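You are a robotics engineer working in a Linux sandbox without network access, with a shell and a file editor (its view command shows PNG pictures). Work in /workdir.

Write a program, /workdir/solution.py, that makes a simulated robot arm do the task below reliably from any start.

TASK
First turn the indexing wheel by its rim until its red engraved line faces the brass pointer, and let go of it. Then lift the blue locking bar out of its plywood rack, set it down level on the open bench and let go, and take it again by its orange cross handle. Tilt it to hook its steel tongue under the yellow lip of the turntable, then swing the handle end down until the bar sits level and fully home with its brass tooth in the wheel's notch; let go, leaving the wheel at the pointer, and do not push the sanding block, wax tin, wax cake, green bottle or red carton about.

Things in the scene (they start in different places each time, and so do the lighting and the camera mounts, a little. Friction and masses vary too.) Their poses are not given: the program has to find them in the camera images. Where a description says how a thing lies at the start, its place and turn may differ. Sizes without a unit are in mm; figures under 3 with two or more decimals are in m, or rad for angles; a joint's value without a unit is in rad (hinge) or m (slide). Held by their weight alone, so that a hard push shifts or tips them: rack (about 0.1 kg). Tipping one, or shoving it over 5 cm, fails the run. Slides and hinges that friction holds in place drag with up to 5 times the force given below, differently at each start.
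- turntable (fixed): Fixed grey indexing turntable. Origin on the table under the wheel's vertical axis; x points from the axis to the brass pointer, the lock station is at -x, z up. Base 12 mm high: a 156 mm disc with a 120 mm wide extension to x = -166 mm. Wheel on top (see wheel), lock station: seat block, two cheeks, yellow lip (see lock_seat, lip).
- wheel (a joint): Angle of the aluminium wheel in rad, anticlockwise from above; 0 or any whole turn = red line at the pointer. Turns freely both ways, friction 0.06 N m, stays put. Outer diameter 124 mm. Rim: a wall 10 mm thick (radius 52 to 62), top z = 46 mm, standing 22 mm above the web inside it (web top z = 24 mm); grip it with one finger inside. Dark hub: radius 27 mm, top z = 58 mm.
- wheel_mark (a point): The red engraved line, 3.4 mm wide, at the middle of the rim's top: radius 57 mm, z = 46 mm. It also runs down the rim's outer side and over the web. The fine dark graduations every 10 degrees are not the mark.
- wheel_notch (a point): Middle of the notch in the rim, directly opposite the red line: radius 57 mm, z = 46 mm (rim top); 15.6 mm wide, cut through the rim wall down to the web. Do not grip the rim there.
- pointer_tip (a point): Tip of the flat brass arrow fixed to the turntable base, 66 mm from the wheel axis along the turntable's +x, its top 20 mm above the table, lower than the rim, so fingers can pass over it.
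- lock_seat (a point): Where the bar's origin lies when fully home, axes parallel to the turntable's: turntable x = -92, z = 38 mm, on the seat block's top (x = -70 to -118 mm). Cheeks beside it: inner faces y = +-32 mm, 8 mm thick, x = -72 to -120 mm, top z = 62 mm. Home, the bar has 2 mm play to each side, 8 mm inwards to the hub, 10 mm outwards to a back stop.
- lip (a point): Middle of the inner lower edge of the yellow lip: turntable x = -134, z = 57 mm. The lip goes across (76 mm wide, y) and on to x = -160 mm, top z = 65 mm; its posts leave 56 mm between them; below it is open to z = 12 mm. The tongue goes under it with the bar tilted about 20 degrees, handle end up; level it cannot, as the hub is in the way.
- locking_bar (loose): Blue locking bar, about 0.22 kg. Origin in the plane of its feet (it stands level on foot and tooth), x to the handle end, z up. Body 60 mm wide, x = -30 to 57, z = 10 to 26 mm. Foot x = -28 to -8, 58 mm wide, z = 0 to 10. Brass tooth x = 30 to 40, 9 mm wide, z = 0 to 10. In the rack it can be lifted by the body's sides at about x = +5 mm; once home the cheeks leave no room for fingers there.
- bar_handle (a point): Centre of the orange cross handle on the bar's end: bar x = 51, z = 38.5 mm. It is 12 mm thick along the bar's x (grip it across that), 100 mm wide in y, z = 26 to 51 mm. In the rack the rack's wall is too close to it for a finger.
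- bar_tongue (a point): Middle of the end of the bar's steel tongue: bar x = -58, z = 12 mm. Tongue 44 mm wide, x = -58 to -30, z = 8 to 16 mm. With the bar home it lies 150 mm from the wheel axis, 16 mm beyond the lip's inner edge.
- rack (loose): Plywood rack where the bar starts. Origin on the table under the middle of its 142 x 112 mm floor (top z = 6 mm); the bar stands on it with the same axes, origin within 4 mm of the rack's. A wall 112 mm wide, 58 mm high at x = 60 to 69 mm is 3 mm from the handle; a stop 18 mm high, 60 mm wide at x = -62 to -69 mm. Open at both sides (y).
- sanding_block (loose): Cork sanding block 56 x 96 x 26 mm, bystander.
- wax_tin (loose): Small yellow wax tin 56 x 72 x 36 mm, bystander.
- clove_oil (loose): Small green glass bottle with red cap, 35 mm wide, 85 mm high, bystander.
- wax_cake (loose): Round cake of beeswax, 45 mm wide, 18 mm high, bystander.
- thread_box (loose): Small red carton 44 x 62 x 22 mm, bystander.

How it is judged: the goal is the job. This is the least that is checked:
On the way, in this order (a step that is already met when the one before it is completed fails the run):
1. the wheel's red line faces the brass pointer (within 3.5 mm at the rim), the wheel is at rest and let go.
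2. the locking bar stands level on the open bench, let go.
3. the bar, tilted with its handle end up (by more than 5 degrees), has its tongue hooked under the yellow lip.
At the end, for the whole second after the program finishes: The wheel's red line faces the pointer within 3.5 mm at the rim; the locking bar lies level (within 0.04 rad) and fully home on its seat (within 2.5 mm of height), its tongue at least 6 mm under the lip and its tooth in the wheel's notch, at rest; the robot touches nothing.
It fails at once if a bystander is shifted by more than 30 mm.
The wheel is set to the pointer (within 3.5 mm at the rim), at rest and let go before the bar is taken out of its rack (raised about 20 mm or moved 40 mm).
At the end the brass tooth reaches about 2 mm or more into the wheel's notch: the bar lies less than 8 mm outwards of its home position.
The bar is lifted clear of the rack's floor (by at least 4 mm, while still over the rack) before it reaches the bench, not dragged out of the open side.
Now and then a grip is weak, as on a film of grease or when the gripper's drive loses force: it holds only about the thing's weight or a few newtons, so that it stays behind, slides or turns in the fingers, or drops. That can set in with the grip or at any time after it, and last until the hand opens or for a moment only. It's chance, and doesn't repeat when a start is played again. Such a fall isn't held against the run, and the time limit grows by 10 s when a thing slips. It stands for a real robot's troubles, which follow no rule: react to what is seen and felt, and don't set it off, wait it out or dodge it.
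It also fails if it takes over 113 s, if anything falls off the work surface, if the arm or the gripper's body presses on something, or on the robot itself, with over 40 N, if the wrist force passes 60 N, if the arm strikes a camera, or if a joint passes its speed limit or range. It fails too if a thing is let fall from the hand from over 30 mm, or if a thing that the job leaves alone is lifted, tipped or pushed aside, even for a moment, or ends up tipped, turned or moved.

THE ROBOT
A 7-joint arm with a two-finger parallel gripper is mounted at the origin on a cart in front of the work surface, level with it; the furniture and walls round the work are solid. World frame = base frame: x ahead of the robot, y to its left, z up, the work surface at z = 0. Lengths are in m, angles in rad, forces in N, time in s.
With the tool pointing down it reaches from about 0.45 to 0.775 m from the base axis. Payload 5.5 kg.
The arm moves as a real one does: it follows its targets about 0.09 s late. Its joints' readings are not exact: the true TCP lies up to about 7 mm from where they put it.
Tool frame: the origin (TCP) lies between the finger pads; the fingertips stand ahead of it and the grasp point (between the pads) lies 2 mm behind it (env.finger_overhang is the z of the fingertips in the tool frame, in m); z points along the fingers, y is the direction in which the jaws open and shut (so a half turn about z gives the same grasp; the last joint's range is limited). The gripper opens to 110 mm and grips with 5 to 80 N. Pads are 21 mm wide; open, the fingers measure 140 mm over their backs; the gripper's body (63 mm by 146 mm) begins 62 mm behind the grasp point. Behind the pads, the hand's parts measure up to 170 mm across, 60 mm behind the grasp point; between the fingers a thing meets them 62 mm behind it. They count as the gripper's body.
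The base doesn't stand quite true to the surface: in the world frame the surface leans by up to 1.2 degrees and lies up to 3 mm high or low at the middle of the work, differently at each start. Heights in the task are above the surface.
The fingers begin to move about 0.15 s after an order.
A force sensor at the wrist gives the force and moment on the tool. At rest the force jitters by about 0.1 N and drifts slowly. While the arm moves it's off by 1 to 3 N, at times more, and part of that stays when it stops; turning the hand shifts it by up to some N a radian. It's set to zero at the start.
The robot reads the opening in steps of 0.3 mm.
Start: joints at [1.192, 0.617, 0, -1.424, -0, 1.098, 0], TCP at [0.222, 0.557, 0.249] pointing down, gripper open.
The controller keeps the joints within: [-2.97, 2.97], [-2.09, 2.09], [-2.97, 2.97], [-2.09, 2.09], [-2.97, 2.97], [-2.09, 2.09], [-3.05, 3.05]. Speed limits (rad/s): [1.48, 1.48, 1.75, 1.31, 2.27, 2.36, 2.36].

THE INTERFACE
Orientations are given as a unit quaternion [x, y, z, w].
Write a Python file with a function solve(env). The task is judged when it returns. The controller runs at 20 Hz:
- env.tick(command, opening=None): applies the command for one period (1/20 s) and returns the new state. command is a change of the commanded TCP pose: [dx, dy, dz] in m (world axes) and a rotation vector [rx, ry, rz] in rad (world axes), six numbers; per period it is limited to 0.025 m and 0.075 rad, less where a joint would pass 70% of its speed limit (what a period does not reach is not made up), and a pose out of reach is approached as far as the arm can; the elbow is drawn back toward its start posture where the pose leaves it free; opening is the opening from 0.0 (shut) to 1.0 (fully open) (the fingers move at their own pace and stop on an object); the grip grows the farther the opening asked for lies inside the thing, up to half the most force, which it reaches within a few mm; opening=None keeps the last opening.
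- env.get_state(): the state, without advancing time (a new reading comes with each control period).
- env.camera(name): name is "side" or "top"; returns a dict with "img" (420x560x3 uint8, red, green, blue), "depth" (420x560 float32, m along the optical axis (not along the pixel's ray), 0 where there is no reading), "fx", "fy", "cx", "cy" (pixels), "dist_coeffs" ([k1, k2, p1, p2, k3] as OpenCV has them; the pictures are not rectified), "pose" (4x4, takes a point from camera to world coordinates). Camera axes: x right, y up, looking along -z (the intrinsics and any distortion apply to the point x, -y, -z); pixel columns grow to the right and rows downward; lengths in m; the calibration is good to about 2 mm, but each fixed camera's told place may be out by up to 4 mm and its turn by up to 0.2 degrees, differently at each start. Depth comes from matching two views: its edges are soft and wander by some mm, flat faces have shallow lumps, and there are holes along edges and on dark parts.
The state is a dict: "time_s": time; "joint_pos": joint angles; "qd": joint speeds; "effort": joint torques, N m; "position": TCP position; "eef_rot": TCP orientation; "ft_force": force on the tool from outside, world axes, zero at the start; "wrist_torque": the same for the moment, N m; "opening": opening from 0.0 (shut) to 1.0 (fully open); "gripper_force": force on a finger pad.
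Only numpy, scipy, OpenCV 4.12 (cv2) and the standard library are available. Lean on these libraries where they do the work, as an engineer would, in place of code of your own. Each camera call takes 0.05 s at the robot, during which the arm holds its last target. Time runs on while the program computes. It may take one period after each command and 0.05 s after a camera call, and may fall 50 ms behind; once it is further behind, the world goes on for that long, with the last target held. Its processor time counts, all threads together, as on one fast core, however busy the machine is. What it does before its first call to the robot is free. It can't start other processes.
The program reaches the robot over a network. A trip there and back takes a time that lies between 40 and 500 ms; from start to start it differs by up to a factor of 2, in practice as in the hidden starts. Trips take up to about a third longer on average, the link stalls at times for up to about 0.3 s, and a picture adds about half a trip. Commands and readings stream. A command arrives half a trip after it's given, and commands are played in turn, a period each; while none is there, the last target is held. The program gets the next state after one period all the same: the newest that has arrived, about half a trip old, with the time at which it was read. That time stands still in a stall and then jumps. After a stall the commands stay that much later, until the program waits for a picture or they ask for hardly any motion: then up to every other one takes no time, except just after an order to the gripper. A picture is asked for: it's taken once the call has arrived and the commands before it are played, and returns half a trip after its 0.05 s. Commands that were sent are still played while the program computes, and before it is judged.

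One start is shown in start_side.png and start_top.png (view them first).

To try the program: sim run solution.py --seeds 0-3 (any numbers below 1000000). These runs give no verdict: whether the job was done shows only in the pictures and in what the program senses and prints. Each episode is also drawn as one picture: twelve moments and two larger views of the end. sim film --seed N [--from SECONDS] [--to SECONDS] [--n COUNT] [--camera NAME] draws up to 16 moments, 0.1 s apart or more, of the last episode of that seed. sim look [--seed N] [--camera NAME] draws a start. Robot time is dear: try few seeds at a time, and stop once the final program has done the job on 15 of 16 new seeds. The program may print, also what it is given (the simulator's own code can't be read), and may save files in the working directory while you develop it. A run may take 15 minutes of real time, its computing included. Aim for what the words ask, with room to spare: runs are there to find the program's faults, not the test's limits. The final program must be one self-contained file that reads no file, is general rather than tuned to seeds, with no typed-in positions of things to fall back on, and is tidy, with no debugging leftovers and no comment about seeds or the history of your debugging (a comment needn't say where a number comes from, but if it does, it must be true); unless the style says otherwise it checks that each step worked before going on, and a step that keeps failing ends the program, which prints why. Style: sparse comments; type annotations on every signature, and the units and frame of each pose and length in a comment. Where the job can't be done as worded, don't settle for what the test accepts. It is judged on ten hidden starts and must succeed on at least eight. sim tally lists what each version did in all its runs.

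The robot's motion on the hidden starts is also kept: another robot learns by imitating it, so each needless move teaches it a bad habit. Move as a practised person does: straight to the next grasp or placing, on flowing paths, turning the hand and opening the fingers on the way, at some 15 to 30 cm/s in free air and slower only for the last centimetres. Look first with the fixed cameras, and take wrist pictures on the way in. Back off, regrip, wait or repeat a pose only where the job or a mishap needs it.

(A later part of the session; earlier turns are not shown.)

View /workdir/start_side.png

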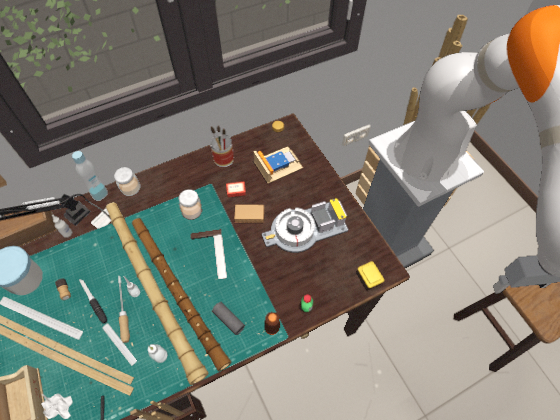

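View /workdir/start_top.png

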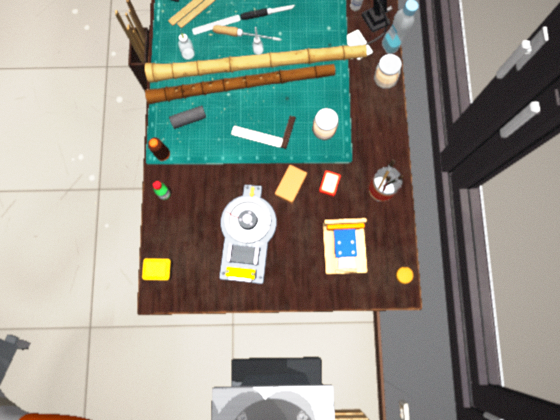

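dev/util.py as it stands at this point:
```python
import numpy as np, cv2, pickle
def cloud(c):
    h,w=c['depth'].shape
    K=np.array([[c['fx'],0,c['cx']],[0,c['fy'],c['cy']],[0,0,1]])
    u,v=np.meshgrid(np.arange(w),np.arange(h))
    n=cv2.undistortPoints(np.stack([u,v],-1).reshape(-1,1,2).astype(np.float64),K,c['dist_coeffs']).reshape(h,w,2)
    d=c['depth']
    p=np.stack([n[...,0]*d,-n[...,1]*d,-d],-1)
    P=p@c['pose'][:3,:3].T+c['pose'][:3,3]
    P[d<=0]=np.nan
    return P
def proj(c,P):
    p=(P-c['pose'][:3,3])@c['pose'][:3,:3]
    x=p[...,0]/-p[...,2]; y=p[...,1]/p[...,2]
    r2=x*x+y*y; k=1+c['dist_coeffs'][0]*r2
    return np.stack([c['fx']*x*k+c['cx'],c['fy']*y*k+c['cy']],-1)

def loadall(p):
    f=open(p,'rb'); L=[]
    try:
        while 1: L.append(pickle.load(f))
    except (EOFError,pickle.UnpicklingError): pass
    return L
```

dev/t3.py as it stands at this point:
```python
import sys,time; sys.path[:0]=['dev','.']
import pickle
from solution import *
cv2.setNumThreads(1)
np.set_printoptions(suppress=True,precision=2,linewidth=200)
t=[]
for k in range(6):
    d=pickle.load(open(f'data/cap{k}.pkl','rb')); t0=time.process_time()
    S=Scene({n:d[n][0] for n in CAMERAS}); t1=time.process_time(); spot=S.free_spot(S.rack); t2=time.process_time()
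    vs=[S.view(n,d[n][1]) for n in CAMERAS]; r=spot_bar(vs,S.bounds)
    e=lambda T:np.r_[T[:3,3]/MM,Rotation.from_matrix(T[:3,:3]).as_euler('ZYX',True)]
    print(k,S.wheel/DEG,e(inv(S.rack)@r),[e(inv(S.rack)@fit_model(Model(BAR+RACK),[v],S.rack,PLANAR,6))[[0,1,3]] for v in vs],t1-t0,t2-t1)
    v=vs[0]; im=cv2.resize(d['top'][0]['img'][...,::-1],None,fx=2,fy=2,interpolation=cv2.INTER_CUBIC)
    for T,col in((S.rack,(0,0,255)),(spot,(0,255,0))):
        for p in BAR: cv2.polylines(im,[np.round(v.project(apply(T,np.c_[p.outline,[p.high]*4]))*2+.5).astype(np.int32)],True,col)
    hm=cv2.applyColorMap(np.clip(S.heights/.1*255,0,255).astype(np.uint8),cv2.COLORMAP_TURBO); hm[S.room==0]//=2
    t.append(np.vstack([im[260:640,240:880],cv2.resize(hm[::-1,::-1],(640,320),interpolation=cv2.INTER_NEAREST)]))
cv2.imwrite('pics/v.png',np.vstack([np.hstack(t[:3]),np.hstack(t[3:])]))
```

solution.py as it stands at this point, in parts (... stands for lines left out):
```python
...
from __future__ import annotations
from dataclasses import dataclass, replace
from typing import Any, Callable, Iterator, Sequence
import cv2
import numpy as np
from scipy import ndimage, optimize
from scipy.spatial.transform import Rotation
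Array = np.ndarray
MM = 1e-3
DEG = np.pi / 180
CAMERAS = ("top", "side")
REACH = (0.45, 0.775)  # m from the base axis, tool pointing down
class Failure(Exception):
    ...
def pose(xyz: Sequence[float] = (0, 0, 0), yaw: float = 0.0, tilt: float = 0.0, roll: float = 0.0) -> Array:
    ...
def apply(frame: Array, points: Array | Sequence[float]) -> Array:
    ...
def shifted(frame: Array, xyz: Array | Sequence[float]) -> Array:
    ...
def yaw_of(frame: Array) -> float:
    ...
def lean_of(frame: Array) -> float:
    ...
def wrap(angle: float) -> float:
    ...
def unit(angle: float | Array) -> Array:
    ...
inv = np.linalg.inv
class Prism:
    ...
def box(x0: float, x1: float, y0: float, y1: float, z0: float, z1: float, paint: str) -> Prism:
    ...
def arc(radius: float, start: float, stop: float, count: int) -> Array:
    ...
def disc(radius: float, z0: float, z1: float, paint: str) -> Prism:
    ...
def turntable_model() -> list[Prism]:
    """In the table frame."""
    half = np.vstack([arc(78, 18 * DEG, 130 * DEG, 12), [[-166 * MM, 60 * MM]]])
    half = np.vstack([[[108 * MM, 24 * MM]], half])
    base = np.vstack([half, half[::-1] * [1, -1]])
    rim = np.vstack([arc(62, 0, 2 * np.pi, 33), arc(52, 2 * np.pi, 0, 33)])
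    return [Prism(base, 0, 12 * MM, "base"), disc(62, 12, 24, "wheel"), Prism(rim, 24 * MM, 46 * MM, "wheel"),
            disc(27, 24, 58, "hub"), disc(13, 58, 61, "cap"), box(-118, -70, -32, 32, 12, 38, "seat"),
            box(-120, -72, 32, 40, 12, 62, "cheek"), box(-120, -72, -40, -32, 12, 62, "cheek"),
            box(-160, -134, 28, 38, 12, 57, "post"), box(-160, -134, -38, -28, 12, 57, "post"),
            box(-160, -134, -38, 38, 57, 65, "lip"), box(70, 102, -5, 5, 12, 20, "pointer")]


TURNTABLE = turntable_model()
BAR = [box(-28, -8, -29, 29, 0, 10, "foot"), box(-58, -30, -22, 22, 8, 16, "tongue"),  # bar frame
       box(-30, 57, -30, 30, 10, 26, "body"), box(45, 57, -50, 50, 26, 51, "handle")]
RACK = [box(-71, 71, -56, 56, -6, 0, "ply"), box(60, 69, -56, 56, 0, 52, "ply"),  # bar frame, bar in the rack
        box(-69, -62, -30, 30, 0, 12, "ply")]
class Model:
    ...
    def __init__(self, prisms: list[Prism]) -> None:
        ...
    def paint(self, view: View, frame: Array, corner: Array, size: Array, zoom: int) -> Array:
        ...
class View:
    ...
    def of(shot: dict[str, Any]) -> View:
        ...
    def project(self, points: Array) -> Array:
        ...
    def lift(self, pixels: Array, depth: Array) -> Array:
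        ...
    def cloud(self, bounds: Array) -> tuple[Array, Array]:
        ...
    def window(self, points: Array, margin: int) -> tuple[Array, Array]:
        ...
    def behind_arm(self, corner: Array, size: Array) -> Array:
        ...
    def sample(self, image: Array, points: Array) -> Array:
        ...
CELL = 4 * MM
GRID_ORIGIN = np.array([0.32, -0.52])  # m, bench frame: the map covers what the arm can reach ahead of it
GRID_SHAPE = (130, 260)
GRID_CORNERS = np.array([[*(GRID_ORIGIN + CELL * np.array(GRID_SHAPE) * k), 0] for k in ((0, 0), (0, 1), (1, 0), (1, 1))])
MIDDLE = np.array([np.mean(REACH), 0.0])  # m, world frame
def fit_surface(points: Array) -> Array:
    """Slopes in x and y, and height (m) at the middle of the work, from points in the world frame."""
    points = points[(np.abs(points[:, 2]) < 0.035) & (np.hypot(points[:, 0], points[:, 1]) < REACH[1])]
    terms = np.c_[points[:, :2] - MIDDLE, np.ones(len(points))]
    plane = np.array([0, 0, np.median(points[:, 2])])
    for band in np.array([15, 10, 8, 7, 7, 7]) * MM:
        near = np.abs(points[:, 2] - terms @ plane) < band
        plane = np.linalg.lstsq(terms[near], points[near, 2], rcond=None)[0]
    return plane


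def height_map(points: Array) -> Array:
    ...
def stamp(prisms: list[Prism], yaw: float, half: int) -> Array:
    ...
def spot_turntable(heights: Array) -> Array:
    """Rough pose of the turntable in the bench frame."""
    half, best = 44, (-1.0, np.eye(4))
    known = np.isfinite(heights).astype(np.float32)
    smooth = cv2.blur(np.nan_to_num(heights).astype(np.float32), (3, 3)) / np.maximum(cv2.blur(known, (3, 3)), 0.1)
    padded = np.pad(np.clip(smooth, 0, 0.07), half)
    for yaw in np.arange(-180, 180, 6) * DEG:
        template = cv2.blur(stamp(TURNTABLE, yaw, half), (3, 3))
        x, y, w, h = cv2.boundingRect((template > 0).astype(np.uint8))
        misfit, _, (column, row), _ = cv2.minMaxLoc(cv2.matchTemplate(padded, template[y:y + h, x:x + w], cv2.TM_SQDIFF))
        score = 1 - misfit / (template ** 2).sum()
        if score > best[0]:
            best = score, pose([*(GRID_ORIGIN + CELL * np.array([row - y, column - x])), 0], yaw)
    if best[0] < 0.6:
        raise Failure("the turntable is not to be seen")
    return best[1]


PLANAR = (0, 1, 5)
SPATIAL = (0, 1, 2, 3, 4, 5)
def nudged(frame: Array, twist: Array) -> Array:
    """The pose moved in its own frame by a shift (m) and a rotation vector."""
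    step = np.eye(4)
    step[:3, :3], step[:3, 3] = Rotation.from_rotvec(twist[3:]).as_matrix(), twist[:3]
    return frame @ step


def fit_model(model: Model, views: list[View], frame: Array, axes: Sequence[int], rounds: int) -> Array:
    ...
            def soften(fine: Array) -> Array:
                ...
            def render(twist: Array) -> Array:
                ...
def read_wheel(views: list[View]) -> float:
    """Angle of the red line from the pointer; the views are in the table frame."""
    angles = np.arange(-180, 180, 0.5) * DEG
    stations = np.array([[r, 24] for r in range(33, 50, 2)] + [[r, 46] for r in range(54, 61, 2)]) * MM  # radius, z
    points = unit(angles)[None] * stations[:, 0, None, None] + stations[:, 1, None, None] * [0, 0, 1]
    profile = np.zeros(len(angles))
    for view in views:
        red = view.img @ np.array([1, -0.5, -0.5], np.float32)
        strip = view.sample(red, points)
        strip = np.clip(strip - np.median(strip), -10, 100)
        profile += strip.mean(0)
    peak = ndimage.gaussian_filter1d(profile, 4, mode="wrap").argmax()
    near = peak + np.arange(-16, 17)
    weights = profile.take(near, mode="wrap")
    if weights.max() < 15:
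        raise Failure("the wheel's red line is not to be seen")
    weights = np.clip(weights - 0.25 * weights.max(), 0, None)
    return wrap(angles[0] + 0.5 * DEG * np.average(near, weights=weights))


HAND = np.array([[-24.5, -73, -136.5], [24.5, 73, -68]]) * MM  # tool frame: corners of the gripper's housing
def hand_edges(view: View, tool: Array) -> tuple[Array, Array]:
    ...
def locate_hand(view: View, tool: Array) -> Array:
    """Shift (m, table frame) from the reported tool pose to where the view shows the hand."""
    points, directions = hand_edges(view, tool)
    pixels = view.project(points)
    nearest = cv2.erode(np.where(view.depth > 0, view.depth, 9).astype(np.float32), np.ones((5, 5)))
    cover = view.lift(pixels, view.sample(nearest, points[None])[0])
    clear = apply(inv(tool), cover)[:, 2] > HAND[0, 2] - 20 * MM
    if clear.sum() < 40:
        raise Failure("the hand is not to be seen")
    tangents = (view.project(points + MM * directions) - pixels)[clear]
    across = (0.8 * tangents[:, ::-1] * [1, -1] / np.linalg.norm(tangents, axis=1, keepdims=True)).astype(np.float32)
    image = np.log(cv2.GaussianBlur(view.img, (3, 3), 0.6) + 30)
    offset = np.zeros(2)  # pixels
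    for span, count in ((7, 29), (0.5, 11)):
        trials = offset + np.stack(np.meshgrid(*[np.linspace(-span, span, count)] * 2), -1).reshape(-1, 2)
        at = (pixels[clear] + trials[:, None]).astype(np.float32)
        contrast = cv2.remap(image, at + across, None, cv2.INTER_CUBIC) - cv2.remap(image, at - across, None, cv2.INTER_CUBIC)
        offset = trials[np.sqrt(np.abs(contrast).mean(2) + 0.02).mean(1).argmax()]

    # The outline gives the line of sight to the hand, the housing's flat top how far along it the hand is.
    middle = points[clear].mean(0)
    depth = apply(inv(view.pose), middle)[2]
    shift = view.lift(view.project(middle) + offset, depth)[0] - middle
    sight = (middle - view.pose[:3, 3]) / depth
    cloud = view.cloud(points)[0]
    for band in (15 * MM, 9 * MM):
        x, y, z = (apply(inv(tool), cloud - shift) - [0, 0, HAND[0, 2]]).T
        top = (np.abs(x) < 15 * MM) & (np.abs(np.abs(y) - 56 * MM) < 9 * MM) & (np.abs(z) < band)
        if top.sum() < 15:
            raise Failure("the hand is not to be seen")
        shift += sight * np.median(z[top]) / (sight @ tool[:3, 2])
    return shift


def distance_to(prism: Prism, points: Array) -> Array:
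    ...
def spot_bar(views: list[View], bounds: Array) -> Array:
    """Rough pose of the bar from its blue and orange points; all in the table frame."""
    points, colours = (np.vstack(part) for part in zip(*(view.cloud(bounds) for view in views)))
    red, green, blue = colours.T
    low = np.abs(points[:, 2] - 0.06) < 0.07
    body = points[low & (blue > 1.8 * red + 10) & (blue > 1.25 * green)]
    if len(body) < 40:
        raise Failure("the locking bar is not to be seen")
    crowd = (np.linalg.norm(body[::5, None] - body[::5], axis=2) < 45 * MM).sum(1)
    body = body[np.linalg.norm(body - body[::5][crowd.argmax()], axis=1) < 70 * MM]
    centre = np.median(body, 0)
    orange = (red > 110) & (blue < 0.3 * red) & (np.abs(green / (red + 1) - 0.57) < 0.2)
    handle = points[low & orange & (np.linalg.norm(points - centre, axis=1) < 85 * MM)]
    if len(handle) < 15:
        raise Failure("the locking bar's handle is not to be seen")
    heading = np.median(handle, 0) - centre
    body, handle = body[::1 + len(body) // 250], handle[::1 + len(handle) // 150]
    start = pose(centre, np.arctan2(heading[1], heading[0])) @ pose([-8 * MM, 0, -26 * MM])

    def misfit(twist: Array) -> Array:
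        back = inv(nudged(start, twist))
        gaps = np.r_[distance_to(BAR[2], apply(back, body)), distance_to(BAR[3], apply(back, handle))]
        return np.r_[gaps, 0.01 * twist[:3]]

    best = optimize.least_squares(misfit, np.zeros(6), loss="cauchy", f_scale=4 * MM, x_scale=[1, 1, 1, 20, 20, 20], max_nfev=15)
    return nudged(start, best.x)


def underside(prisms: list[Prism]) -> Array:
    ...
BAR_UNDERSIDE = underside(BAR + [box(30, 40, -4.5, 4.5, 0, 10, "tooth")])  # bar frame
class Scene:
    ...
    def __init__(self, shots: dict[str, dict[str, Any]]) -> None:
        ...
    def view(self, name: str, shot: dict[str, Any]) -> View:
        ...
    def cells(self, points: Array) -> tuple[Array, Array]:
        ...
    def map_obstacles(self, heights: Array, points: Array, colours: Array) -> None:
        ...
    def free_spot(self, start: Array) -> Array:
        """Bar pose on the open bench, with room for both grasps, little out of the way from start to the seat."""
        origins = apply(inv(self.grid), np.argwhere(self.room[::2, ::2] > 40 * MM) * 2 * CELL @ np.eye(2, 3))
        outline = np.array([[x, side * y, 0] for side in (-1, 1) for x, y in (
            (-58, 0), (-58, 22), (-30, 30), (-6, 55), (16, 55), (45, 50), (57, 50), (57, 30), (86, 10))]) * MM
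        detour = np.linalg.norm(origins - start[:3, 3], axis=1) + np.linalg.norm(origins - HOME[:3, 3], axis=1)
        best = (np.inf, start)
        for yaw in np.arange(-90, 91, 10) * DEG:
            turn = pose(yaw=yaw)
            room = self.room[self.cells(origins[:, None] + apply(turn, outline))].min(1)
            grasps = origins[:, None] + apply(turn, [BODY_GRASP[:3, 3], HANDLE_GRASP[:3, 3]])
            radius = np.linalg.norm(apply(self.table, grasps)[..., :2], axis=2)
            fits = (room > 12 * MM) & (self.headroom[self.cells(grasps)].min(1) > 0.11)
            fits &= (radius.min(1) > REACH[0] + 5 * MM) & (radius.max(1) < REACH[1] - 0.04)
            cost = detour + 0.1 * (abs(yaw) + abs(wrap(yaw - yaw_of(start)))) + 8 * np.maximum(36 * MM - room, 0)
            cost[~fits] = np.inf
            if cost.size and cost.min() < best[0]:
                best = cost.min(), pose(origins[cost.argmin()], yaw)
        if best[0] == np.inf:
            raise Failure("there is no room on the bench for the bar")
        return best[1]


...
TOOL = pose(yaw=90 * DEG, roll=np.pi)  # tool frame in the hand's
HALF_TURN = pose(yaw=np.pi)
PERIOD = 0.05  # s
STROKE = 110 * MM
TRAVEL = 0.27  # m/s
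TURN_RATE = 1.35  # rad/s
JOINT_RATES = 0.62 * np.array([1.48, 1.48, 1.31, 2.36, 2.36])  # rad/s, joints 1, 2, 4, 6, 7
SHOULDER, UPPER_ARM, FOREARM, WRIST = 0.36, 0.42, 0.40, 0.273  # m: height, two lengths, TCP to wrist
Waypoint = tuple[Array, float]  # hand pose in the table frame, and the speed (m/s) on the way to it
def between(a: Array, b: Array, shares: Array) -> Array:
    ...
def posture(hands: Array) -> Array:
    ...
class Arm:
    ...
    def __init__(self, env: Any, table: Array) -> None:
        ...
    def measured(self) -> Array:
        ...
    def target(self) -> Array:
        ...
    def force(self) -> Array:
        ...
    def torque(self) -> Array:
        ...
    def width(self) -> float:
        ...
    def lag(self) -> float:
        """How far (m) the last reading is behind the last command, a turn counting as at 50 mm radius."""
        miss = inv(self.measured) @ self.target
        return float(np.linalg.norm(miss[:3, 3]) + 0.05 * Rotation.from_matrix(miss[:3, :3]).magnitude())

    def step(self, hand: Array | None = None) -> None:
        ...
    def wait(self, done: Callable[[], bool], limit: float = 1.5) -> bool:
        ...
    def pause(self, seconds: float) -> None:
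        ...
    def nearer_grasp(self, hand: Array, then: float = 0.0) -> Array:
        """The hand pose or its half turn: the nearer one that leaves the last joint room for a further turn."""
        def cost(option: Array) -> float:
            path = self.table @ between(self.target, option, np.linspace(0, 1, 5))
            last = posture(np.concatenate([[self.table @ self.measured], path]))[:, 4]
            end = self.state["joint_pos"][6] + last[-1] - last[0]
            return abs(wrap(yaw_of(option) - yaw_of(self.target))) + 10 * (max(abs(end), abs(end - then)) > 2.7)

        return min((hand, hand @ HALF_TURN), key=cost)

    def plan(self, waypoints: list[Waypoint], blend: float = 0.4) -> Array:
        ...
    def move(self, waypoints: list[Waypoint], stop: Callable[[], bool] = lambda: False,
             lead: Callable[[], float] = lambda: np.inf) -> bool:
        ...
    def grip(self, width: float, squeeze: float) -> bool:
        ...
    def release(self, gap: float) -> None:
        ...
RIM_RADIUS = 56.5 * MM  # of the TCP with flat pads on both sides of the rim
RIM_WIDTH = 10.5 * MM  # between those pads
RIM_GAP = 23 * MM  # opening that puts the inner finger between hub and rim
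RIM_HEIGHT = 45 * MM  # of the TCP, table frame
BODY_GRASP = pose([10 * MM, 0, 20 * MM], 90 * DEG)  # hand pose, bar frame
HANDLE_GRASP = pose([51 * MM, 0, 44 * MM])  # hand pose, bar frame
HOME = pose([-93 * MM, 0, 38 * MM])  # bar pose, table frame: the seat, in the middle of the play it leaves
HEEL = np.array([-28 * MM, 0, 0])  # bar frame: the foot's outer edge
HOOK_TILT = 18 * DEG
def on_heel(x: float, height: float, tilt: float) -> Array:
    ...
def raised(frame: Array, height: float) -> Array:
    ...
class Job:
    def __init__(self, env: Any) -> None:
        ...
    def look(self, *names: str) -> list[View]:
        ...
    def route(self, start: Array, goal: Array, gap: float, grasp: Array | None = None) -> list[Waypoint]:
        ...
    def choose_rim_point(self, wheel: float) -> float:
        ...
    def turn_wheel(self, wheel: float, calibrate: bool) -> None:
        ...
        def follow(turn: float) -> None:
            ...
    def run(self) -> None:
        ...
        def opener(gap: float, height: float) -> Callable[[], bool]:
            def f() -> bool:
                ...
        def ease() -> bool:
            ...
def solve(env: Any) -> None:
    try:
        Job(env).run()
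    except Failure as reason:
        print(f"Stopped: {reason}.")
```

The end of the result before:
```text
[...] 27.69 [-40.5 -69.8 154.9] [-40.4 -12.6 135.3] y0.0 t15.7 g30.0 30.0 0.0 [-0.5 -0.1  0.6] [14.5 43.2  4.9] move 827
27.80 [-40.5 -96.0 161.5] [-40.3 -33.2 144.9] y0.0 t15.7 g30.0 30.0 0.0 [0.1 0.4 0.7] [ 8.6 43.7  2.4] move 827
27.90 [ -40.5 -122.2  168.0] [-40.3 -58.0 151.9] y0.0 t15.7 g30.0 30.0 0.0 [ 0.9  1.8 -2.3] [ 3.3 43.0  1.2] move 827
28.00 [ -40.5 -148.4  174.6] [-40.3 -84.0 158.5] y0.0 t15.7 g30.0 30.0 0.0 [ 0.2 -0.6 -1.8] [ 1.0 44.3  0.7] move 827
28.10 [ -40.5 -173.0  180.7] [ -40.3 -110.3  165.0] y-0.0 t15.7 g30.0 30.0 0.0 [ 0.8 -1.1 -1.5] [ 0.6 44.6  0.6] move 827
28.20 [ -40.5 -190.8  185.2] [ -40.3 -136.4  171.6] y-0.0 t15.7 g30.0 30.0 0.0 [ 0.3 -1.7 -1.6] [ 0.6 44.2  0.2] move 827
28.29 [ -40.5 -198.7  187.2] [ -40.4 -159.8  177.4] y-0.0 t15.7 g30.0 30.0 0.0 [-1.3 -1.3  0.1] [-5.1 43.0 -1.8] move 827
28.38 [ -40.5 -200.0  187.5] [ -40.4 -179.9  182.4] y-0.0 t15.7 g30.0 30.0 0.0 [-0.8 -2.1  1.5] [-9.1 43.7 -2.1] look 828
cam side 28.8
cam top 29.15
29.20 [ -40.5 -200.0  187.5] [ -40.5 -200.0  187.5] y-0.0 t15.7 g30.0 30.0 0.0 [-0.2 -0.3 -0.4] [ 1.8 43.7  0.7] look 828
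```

```bash
cd /workdir; cat > dev/t4.py <<'EOF'
import sys,glob,os; sys.path[:0]=['dev','.']
from util import loadall
from solution import *
import solution
np.set_printoptions(suppress=True,precision=2,linewidth=200)
t=[]
for f in sorted(glob.glob('data/r*.pkl'),key=os.path.getmtime)[-int(sys.argv[1]):]:
    L=loadall(f); C=[(i,l) for i,l in enumerate(L) if l[0]=='c']
    S=Scene({l[1]:l[2] for i,l in C[:2]}); i,l=C[2]; v=S.view('side',l[2]); T,cmd=L[i-1][4:6]
    tool=inv(T)@cmd@TOOL; sh=locate_hand(v,tool)
    W=[x for x in L if x[0]=='t' and any(n[0]=='follow' for n in x[6]) and x[3]['gripper_force']>10]
    P=np.array([apply(inv(T),x[3]['position']) for x in W]); 
    r=optimize.least_squares(lambda x:np.linalg.norm(P[:,:2]-x[:2],axis=1)-x[2],[0,0,.056]).x
    r2=optimize.least_squares(lambda x:np.linalg.norm(P[:,:2]-x[:2],axis=1)-.0565,[0,0]).x
    e=r2+sh[:2]
    print(f,'shift',sh/MM,'err',e/MM,'in hand',(inv(T)@cmd)[:2,:2].T@e/MM,'yaw',round(yaw_of(inv(T)@cmd)/DEG),'free',(r[:2]+sh[:2])/MM,round(r[2]/MM,2), 'j3',L[i-1][3]['joint_pos'][2].round(2),W[0][3]['joint_pos'][2].round(2),W[-1][3]['joint_pos'][2].round(2))
    px=v.project(hand_edges(v,shifted(tool,sh))[0])
    m=px.mean(0).astype(int)-40; im=cv2.resize(v.img[m[1]:m[1]+80,m[0]:m[0]+80,::-1].astype(np.uint8),None,fx=8,fy=8,interpolation=cv2.INTER_CUBIC)
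    for p in px: cv2.circle(im,tuple(np.round((p-m+.5)*8-.5).astype(int)),1,(0,255,0),-1)
    t.append(im)
for i,l in C[-2:]:
    v=S.view(l[1],l[2]); m=v.project(np.array([-.06,0,.04])).astype(int)-40
    t.append(cv2.resize(v.img[m[1]:m[1]+80,m[0]:m[0]+80,::-1].astype(np.uint8),None,fx=8,fy=8,interpolation=cv2.INTER_CUBIC))
while len(t)%3: t.append(t[0]*0)
cv2.imwrite('pics/v.png',np.vstack([np.hstack(t[i:i+3]) for i in range(0,min(len(t),9),3)]))
EOF
python3 dev/t4.py 3
```

View /workdir/pics/v.png

```text
data/r15525_1ee6.pkl shift [3.85 4.37 2.52] err [-0.16  0.21] in hand [0.26 0.03] yaw 120 free [-0.3  -0.67] 57.27 j3 -0.09 -0.04 -0.25
data/r15582_acb1.pkl shift [6.   8.44 3.2 ] err [-2.03  0.  ] in hand [ 2.03 -0.  ] yaw 180 free [-2.8   0.95] 57.49 j3 -0.01 0.0 -0.29
data/r15695_1f5d.pkl shift [2.36 1.36 3.46] err [-1.81  1.42] in hand [ 2.29 -0.12] yaw 145 free [-2.91  3.59] 58.76 j3 -0.06 -0.03 -0.21
```

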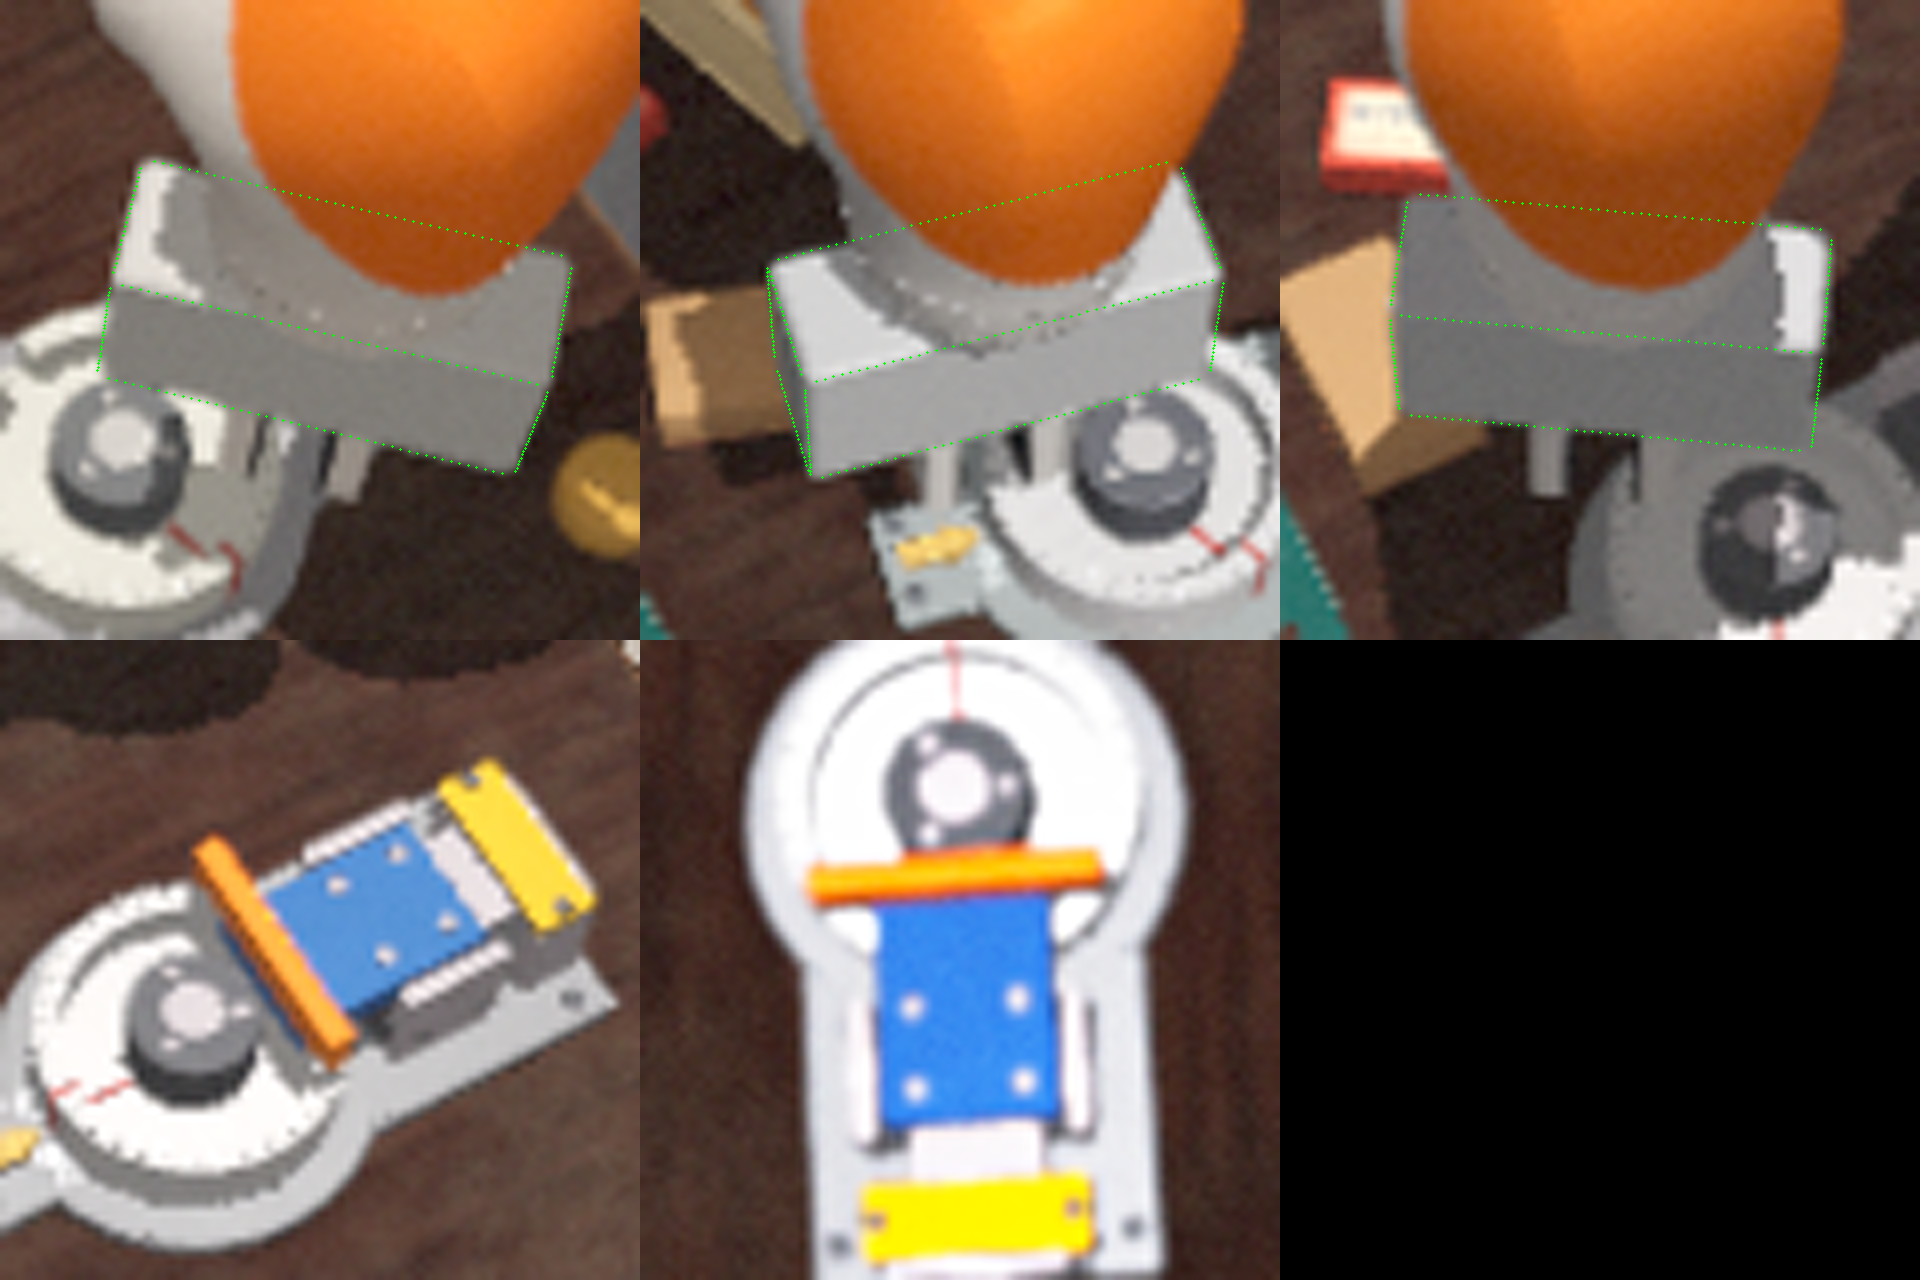

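```bash
cd /workdir; cat > dev/t5.py <<'EOF'
import sys,glob,os; sys.path[:0]=['dev','.']
from util import loadall
from solution import *
t=[];t2=[]
for f in sorted(glob.glob('data/r*.pkl'),key=os.path.getmtime)[-3:]:
    L=loadall(f); C=[(i,l) for i,l in enumerate(L) if l[0]=='c']
    S=Scene({l[1]:l[2] for i,l in C[:2]}); i,l=C[2]; v=S.view('side',l[2]); T,cmd=L[i-1][4:6]
    tool=inv(T)@cmd@TOOL; sh=locate_hand(v,tool); tool=shifted(tool,sh)
    sx=np.sign(apply(inv(tool),v.pose[:3,3])[0])
    P=np.array([[sx*10.5,y,z] for y in(-26.5,-11.5,11.5,26.5) for z in range(-20,12,3)])*MM
    m=v.project(tool[:3,3]).astype(int)-20; im=cv2.resize(v.img[m[1]:m[1]+40,m[0]:m[0]+40,::-1].astype(np.uint8),None,fx=16,fy=16,interpolation=cv2.INTER_CUBIC)
    for p in v.project(apply(tool,P)): cv2.circle(im,tuple(np.round((p-m+.5)*16-.5).astype(int)),2,(0,255,0),-1)
    t.append(im)
    v=S.view('side',C[1][1][2]); a=np.linspace(0,6.28,60)
    m=v.project(np.array([0,0,.04])).astype(int)-32; im=cv2.resize(v.img[m[1]:m[1]+64,m[0]:m[0]+64,::-1].astype(np.uint8),None,fx=10,fy=10,interpolation=cv2.INTER_CUBIC)
    for r,z in((27,58),(62,46),(52,46),(78,12)):
        for p in v.project(unit(a)*r*MM+[0,0,z*MM]): cv2.circle(im,tuple(np.round((p-m+.5)*10-.5).astype(int)),1,(0,200,0),-1)
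    t2.append(im)
cv2.imwrite('pics/v.png',np.vstack([np.hstack(t),np.hstack(t2)]))
EOF
python3 dev/t5.py
```

View /workdir/pics/v.png

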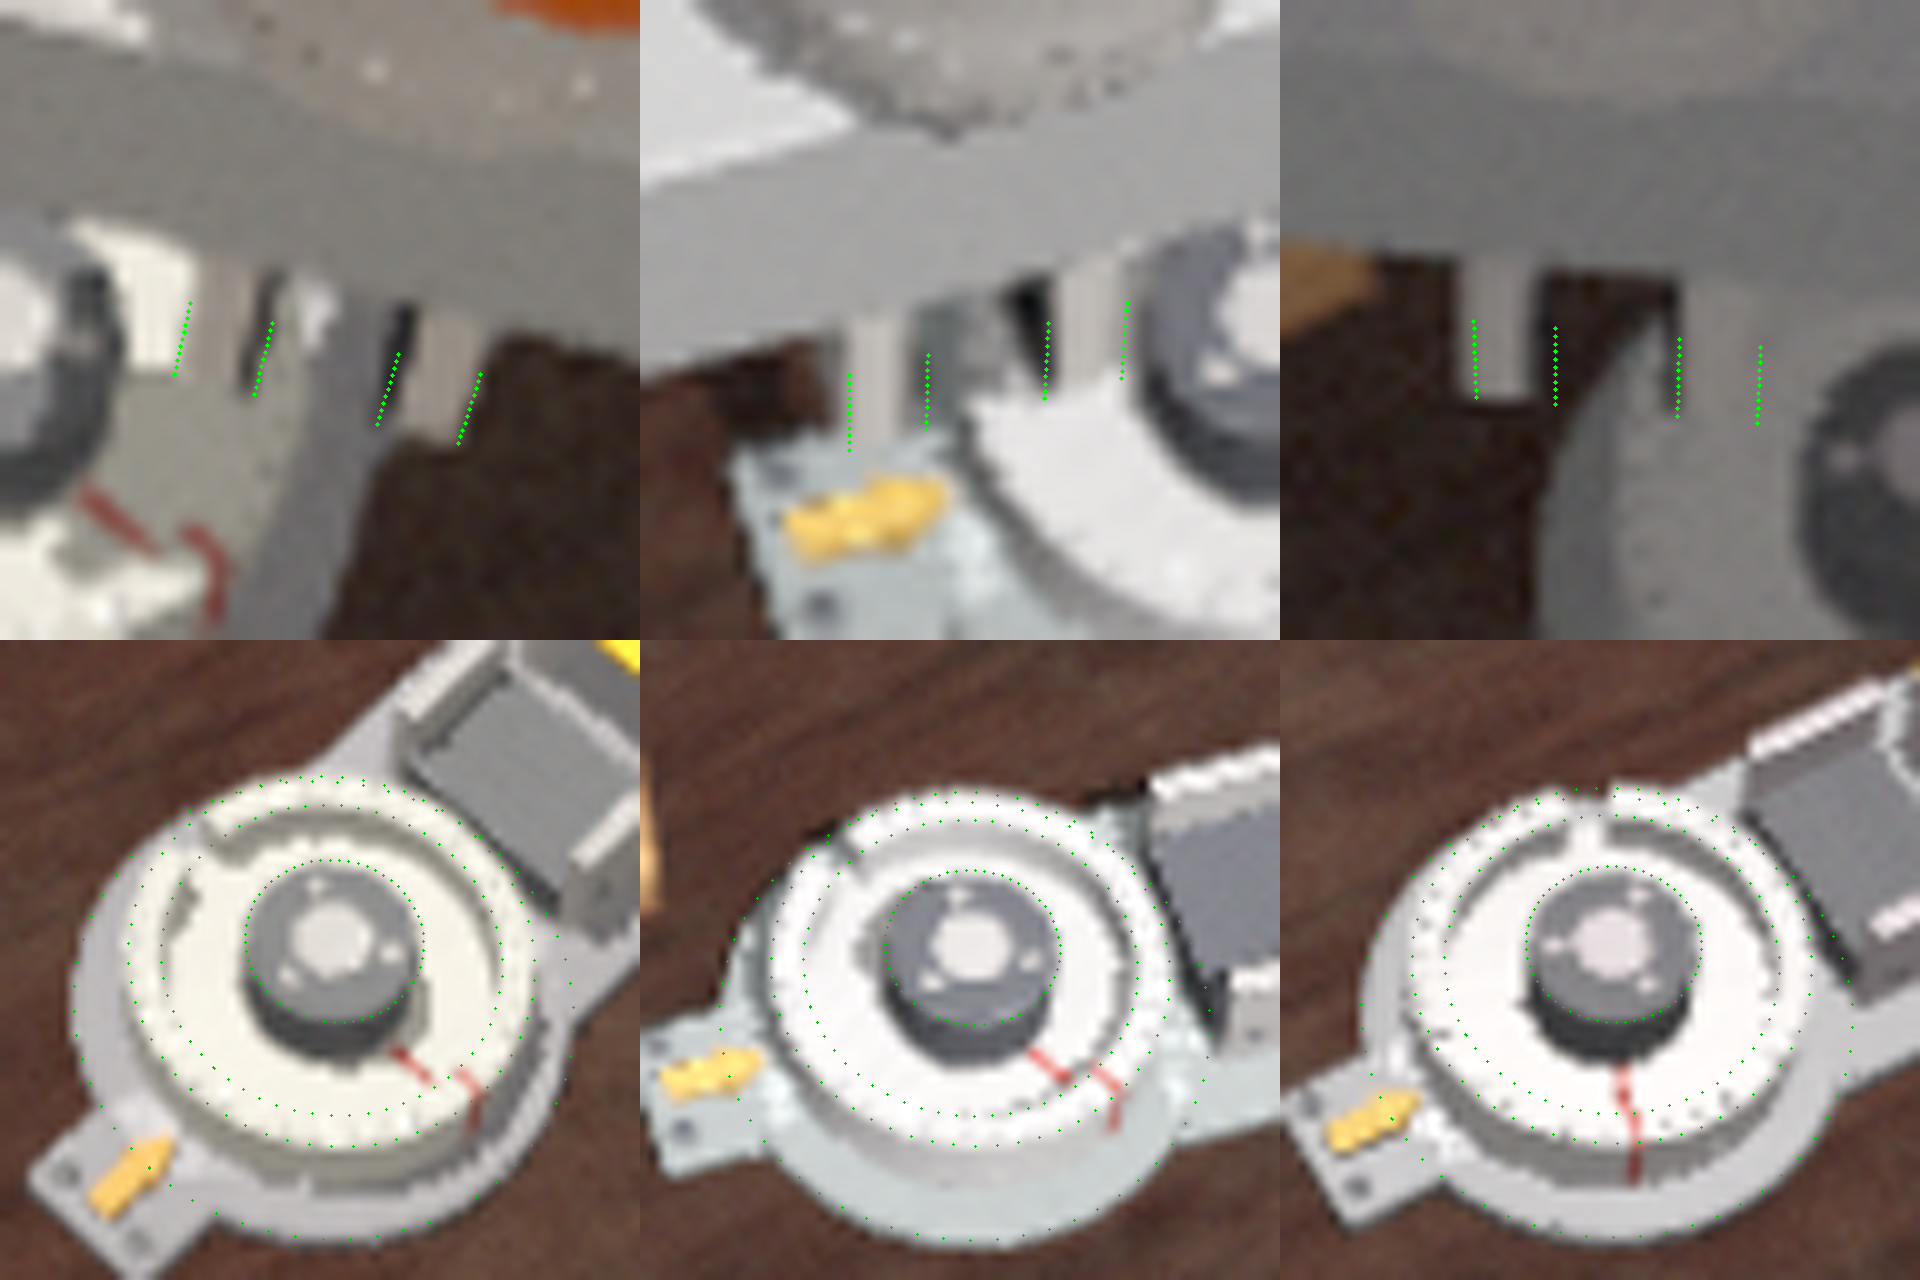

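```bash
cd /workdir; cat > solution.py <<'EOF'
"""Set the indexing wheel to its pointer, then hook the locking bar under the lip and swing it home.

Lengths are in m and angles in rad unless a comment says otherwise. A pose is a 4x4 matrix.
Frames: world (as the cameras are told), robot (as the joints report it), bench (world, levelled
onto the work surface), table (the turntable's), bar (the locking bar's), tool (the TCP's) and
hand (at the TCP, x along the jaws' travel, z away from the fingertips).
"""
from __future__ import annotations

from dataclasses import dataclass, replace
from itertools import combinations, product
from typing import Any, Callable, Sequence

import cv2
import numpy as np
from numpy.linalg import inv, norm
from scipy import ndimage, optimize
from scipy.spatial.transform import Rotation

Array = np.ndarray
Vector = Array | Sequence[float]
MM = 1e-3
DEG = np.pi / 180
CAMERAS = ("top", "side")
REACH = (0.45, 0.775)  # m from the base axis, tool pointing down


class Failure(Exception):
    """The job cannot go on."""


class Mishap(Exception):
    """A step went wrong; the job goes on after a new look."""


# ---------------------------------------------------------------- geometry

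def pose(xyz: Vector = (0, 0, 0), yaw: float = 0.0, tilt: float = 0.0, roll: float = 0.0) -> Array:
    """Pose at xyz (m, parent frame); a positive tilt raises its x axis."""
    out = np.eye(4)
    out[:3, :3] = Rotation.from_euler("ZYX", [yaw, -tilt, roll]).as_matrix()
    out[:3, 3] = xyz
    return out


def apply(frame: Array, points: Vector) -> Array:
    """Points (m) given in a frame, in its parent frame."""
    return np.asarray(points) @ frame[:3, :3].T + frame[:3, 3]


def shifted(frame: Array, xyz: Vector) -> Array:
    """The pose moved by xyz (m, parent frame)."""
    out = frame.copy()
    out[:3, 3] += xyz
    return out


def raised(frame: Array, height: float) -> Array:
    """The pose moved up by height (m, parent frame)."""
    return shifted(frame, [0, 0, height])


def nudged(frame: Array, twist: Array) -> Array:
    """The pose moved in its own frame by a shift (m) and a rotation vector."""
    step = np.eye(4)
    step[:3, :3], step[:3, 3] = Rotation.from_rotvec(twist[3:]).as_matrix(), twist[:3]
    return frame @ step


def between(a: Array, b: Array, shares: Vector) -> Array:
    """Poses at shares of the way from a to b, in their common frame."""
    turn = Rotation.from_matrix(b[:3, :3] @ a[:3, :3].T).as_rotvec()
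    out = np.tile(a, (len(shares), 1, 1))
    out[:, :3, :3] = Rotation.from_rotvec(np.outer(shares, turn)).as_matrix() @ a[:3, :3]
    out[:, :3, 3] += np.outer(shares, b[:3, 3] - a[:3, 3])
    return out


def apart(a: Array, b: Array) -> tuple[float, float]:
    """Distance (m) and angle between two poses in a common frame."""
    return float(norm(a[:3, 3] - b[:3, 3])), float(Rotation.from_matrix(a[:3, :3].T @ b[:3, :3]).magnitude())


def yaw_of(frame: Array) -> float:
    return float(np.arctan2(frame[1, 0], frame[0, 0]))


def lean_of(frame: Array) -> float:
    return float(np.arccos(np.clip(frame[2, 2], -1, 1)))


def wrap(angle: float | Array) -> float | Array:
    return (angle + np.pi) % (2 * np.pi) - np.pi


def unit(angle: float | Array) -> Array:
    return np.stack([np.cos(angle), np.sin(angle), np.zeros_like(angle)], -1)


# ---------------------------------------------------------------- models

@dataclass
class Prism:
    outline: Array  # m, anticlockwise in the xy plane of its thing's frame
    low: float  # m, z in the same frame
    high: float
    paint: str


def box(x0: float, x1: float, y0: float, y1: float, z0: float, z1: float, paint: str = "") -> Prism:
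    """Bounds in mm, in its thing's frame."""
    return Prism(np.array([[x0, y0], [x1, y0], [x1, y1], [x0, y1]]) * MM, z0 * MM, z1 * MM, paint)


def arc(radius: float, start: float, stop: float, count: int) -> Array:
    """Points (m) on an arc of a radius (mm) about the origin of its thing's frame."""
    return radius * MM * unit(np.linspace(start, stop, count))[:, :2]


def disc(radius: float, z0: float, z1: float, paint: str) -> Prism:
    """Sizes in mm, about the z axis of its thing's frame."""
    return Prism(arc(radius, 0, 2 * np.pi, 33)[:-1], z0 * MM, z1 * MM, paint)


def skin(boxes: list[Prism], face: str, spacing: float = 8 * MM) -> Array:
    """Points (m, the thing's frame) spread over the "low" or "high" faces of boxes."""
    points = []
    for p in boxes:
        xs, ys = (np.linspace(a, b, 2 + int((b - a) / spacing)) for a, b in zip(p.outline.min(0), p.outline.max(0)))
        points += [[x, y, getattr(p, face)] for x in xs for y in ys]
    return np.array(points)


def turntable_prisms() -> list[Prism]:
    """In the table frame."""
    half = np.vstack([[108 * MM, 24 * MM], arc(78, 18 * DEG, 130 * DEG, 12), [-166 * MM, 60 * MM]])
    base = np.vstack([half, half[::-1] * [1, -1]])
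    rim = np.vstack([arc(62, 0, 2 * np.pi, 33), arc(52, 2 * np.pi, 0, 33)])
    return [Prism(base, 0, 12 * MM, "base"), disc(62, 12, 24, "wheel"), Prism(rim, 24 * MM, 46 * MM, "wheel"),
            disc(27, 24, 58, "hub"), disc(13, 58, 61, "cap"), box(-118, -70, -32, 32, 12, 38, "seat"),
            box(-120, -72, 32, 40, 12, 62, "cheek"), box(-120, -72, -40, -32, 12, 62, "cheek"),
            box(-160, -134, 28, 38, 12, 57, "post"), box(-160, -134, -38, -28, 12, 57, "post"),
            box(-160, -134, -38, 38, 57, 65, "lip"), box(70, 102, -5, 5, 12, 20, "pointer")]


TURNTABLE = turntable_prisms()
BODY = box(-30, 57, -30, 30, 10, 26, "body")  # bar frame, as are the next five
HANDLE = box(45, 57, -50, 50, 26, 51, "handle")
BAR = [box(-28, -8, -29, 29, 0, 10, "foot"), box(-58, -30, -22, 22, 8, 16, "tongue"), BODY, HANDLE]
RACK = [box(-71, 71, -56, 56, -6, 0, "ply"), box(60, 69, -56, 56, 0, 52, "ply"), box(-69, -62, -30, 30, 0, 12, "ply")]
BAR_UNDERSIDE = skin(BAR + [box(30, 40, -4.5, 4.5, 0, 10)], "low")
BAR_SURFACE = np.vstack([BAR_UNDERSIDE, skin(BAR, "high")])
HOUSING = np.array([[-24.5, -73, -136.5], [24.5, 73, -68]]) * MM  # tool frame: the gripper's box as pictured


class Model:
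    """The faces of a stack of prisms, in the order in which to paint them for a camera above."""

    def __init__(self, prisms: list[Prism]) -> None:
        levels = sorted({z for p in prisms for z in (p.low, p.high)})
        faces, normals, kinds = [], [], []
        for low, high in zip(levels, levels[1:]):
            for p in (p for p in prisms if p.low <= low and high <= p.high):
                for a, b in zip(p.outline, np.roll(p.outline, -1, 0)):
                    facing = np.arctan2(a[0] - b[0], b[1] - a[1])
                    faces.append(np.array([[*a, low], [*b, low], [*b, high], [*a, high]]))
                    normals.append(unit(facing))
                    kinds.append(f"{p.paint} {round(facing / (45 * DEG)) % 8}")
            for p in (p for p in prisms if p.high == high):
                faces.append(np.c_[p.outline, np.full(len(p.outline), high)])
                normals.append([0, 0, 1])
                kinds.append(f"{p.paint} top")
        self.points = np.vstack(faces)  # m, the thing's frame
        self.starts = np.cumsum([0] + [len(face) for face in faces])
        self.normals = np.array(normals)
        self.labels = (np.unique(kinds, return_inverse=True)[1] + 1).tolist()

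    def paint(self, view: View, frame: Array, corner: Array, size: Array, zoom: int) -> Array:
        """Face labels (0: background) in a window of the view, enlarged by zoom; the pose is in the view's frame."""
        pixels = (view.project(apply(frame, self.points)) - corner + 0.5) * zoom - 0.5
        pixels = np.round(pixels * 16).astype(np.int32)
        sight = apply(inv(frame), view.pose[:3, 3]) - self.points[self.starts[:-1]]
        canvas = np.zeros(size[::-1] * zoom, np.uint8)
        for i in np.flatnonzero((sight * self.normals).sum(1) > 0):
            cv2.fillPoly(canvas, [pixels[self.starts[i]:self.starts[i + 1]]], self.labels[i], shift=4)
        return canvas


# ---------------------------------------------------------------- vision

@dataclass
class View:
    """A picture. Points (m) go in and come out in the frame in which its pose is given."""
    img: Array
    depth: Array  # m along the optical axis
    matrix: Array
    distortion: Array
    pose: Array  # of the camera, with OpenCV's axes

    @staticmethod
    def of(shot: dict[str, Any]) -> View:
        """In the world frame."""
        matrix = np.array([[shot["fx"], 0, shot["cx"]], [0, shot["fy"], shot["cy"]], [0, 0, 1]])
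        return View(shot["img"].astype(np.float32), shot["depth"], matrix, np.asarray(shot["dist_coeffs"], float),
                    np.asarray(shot["pose"]) @ np.diag([1.0, -1, -1, 1]))

    def project(self, points: Array) -> Array:
        local = apply(inv(self.pose), points)
        flat = cv2.projectPoints(local.reshape(-1, 3), np.zeros(3), np.zeros(3), self.matrix, self.distortion)[0]
        return flat.reshape(*local.shape[:-1], 2)

    def lift(self, pixels: Array, depth: Array) -> Array:
        rays = cv2.undistortPoints(pixels.reshape(-1, 1, 2).astype(float), self.matrix, self.distortion)[:, 0]
        return apply(self.pose, np.c_[rays, np.ones(len(rays))] * np.reshape(depth, (-1, 1)))

    def window(self, points: Array, margin: int = 0) -> tuple[Array, Array]:
        """Corner and size (pixels) of the part of the picture that covers the points."""
        pixels = self.project(points)
        limit = np.array(self.depth.shape[::-1])
        corner = np.clip(pixels.min(0).astype(int) - margin, 0, limit - 8)
        return corner, np.clip(pixels.max(0).astype(int) + margin + 1, corner + 8, limit) - corner

    def cloud(self, bounds: Array) -> tuple[Array, Array]:
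        """Points and their colours in the part of the picture that covers the bounds."""
        corner, size = self.window(bounds)
        rows, columns = np.nonzero(self.depth[corner[1]:corner[1] + size[1], corner[0]:corner[0] + size[0]])
        rows, columns = rows + corner[1], columns + corner[0]
        return self.lift(np.c_[columns, rows], self.depth[rows, columns]), self.img[rows, columns]

    def behind_arm(self, corner: Array, size: Array) -> Array:
        """Mask of a window's pixels at or next to something higher than any thing of the job."""
        columns, rows = np.meshgrid(*(np.arange(c, c + n) for c, n in zip(corner, size)))
        depth = self.depth[rows, columns]
        height = self.lift(np.stack([columns, rows], -1), depth)[:, 2].reshape(depth.shape)
        return ndimage.binary_dilation((height > 0.135) & (depth > 0), iterations=4)

    def sample(self, image: Array, points: Array) -> Array:
        """An image of the picture's size, read at a 2D array of points."""
        return cv2.remap(image, self.project(points).astype(np.float32), None, cv2.INTER_LINEAR)


CELL = 4 * MM
GRID_SHAPE = np.array([130, 260])
GRID_ORIGIN = np.array([0.32, -0.52])  # m, bench frame: the map covers what the arm can reach ahead of it
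GRID_CORNERS = np.array([[*(GRID_ORIGIN + CELL * GRID_SHAPE * k), 0] for k in product((0, 1), (0, 1))])
MIDDLE = np.array([np.mean(REACH), 0.0])  # m, world frame
PLANAR = (0, 1, 5)  # parts of a twist
SPATIAL = (0, 1, 2, 3, 4, 5)


def fit_surface(points: Array) -> Array:
    """Slopes in x and y, and height (m) at the middle of the work, from points in the world frame."""
    points = points[(np.abs(points[:, 2]) < 0.04) & (norm(points[:, :2], axis=1) < REACH[1])]
    terms = np.c_[points[:, :2] - MIDDLE, np.ones(len(points))]
    plane = np.array([0, 0, np.median(points[:, 2])])
    for band in np.array([15, 10, 8, 7, 7, 7]) * MM:
        near = np.abs(points[:, 2] - terms @ plane) < band
        plane = np.linalg.lstsq(terms[near], points[near, 2], rcond=None)[0]
    return plane


def height_map(points: Array) -> Array:
    """Mean height (m) round each cell of the grid, NaN where nothing is seen; points in the bench frame."""
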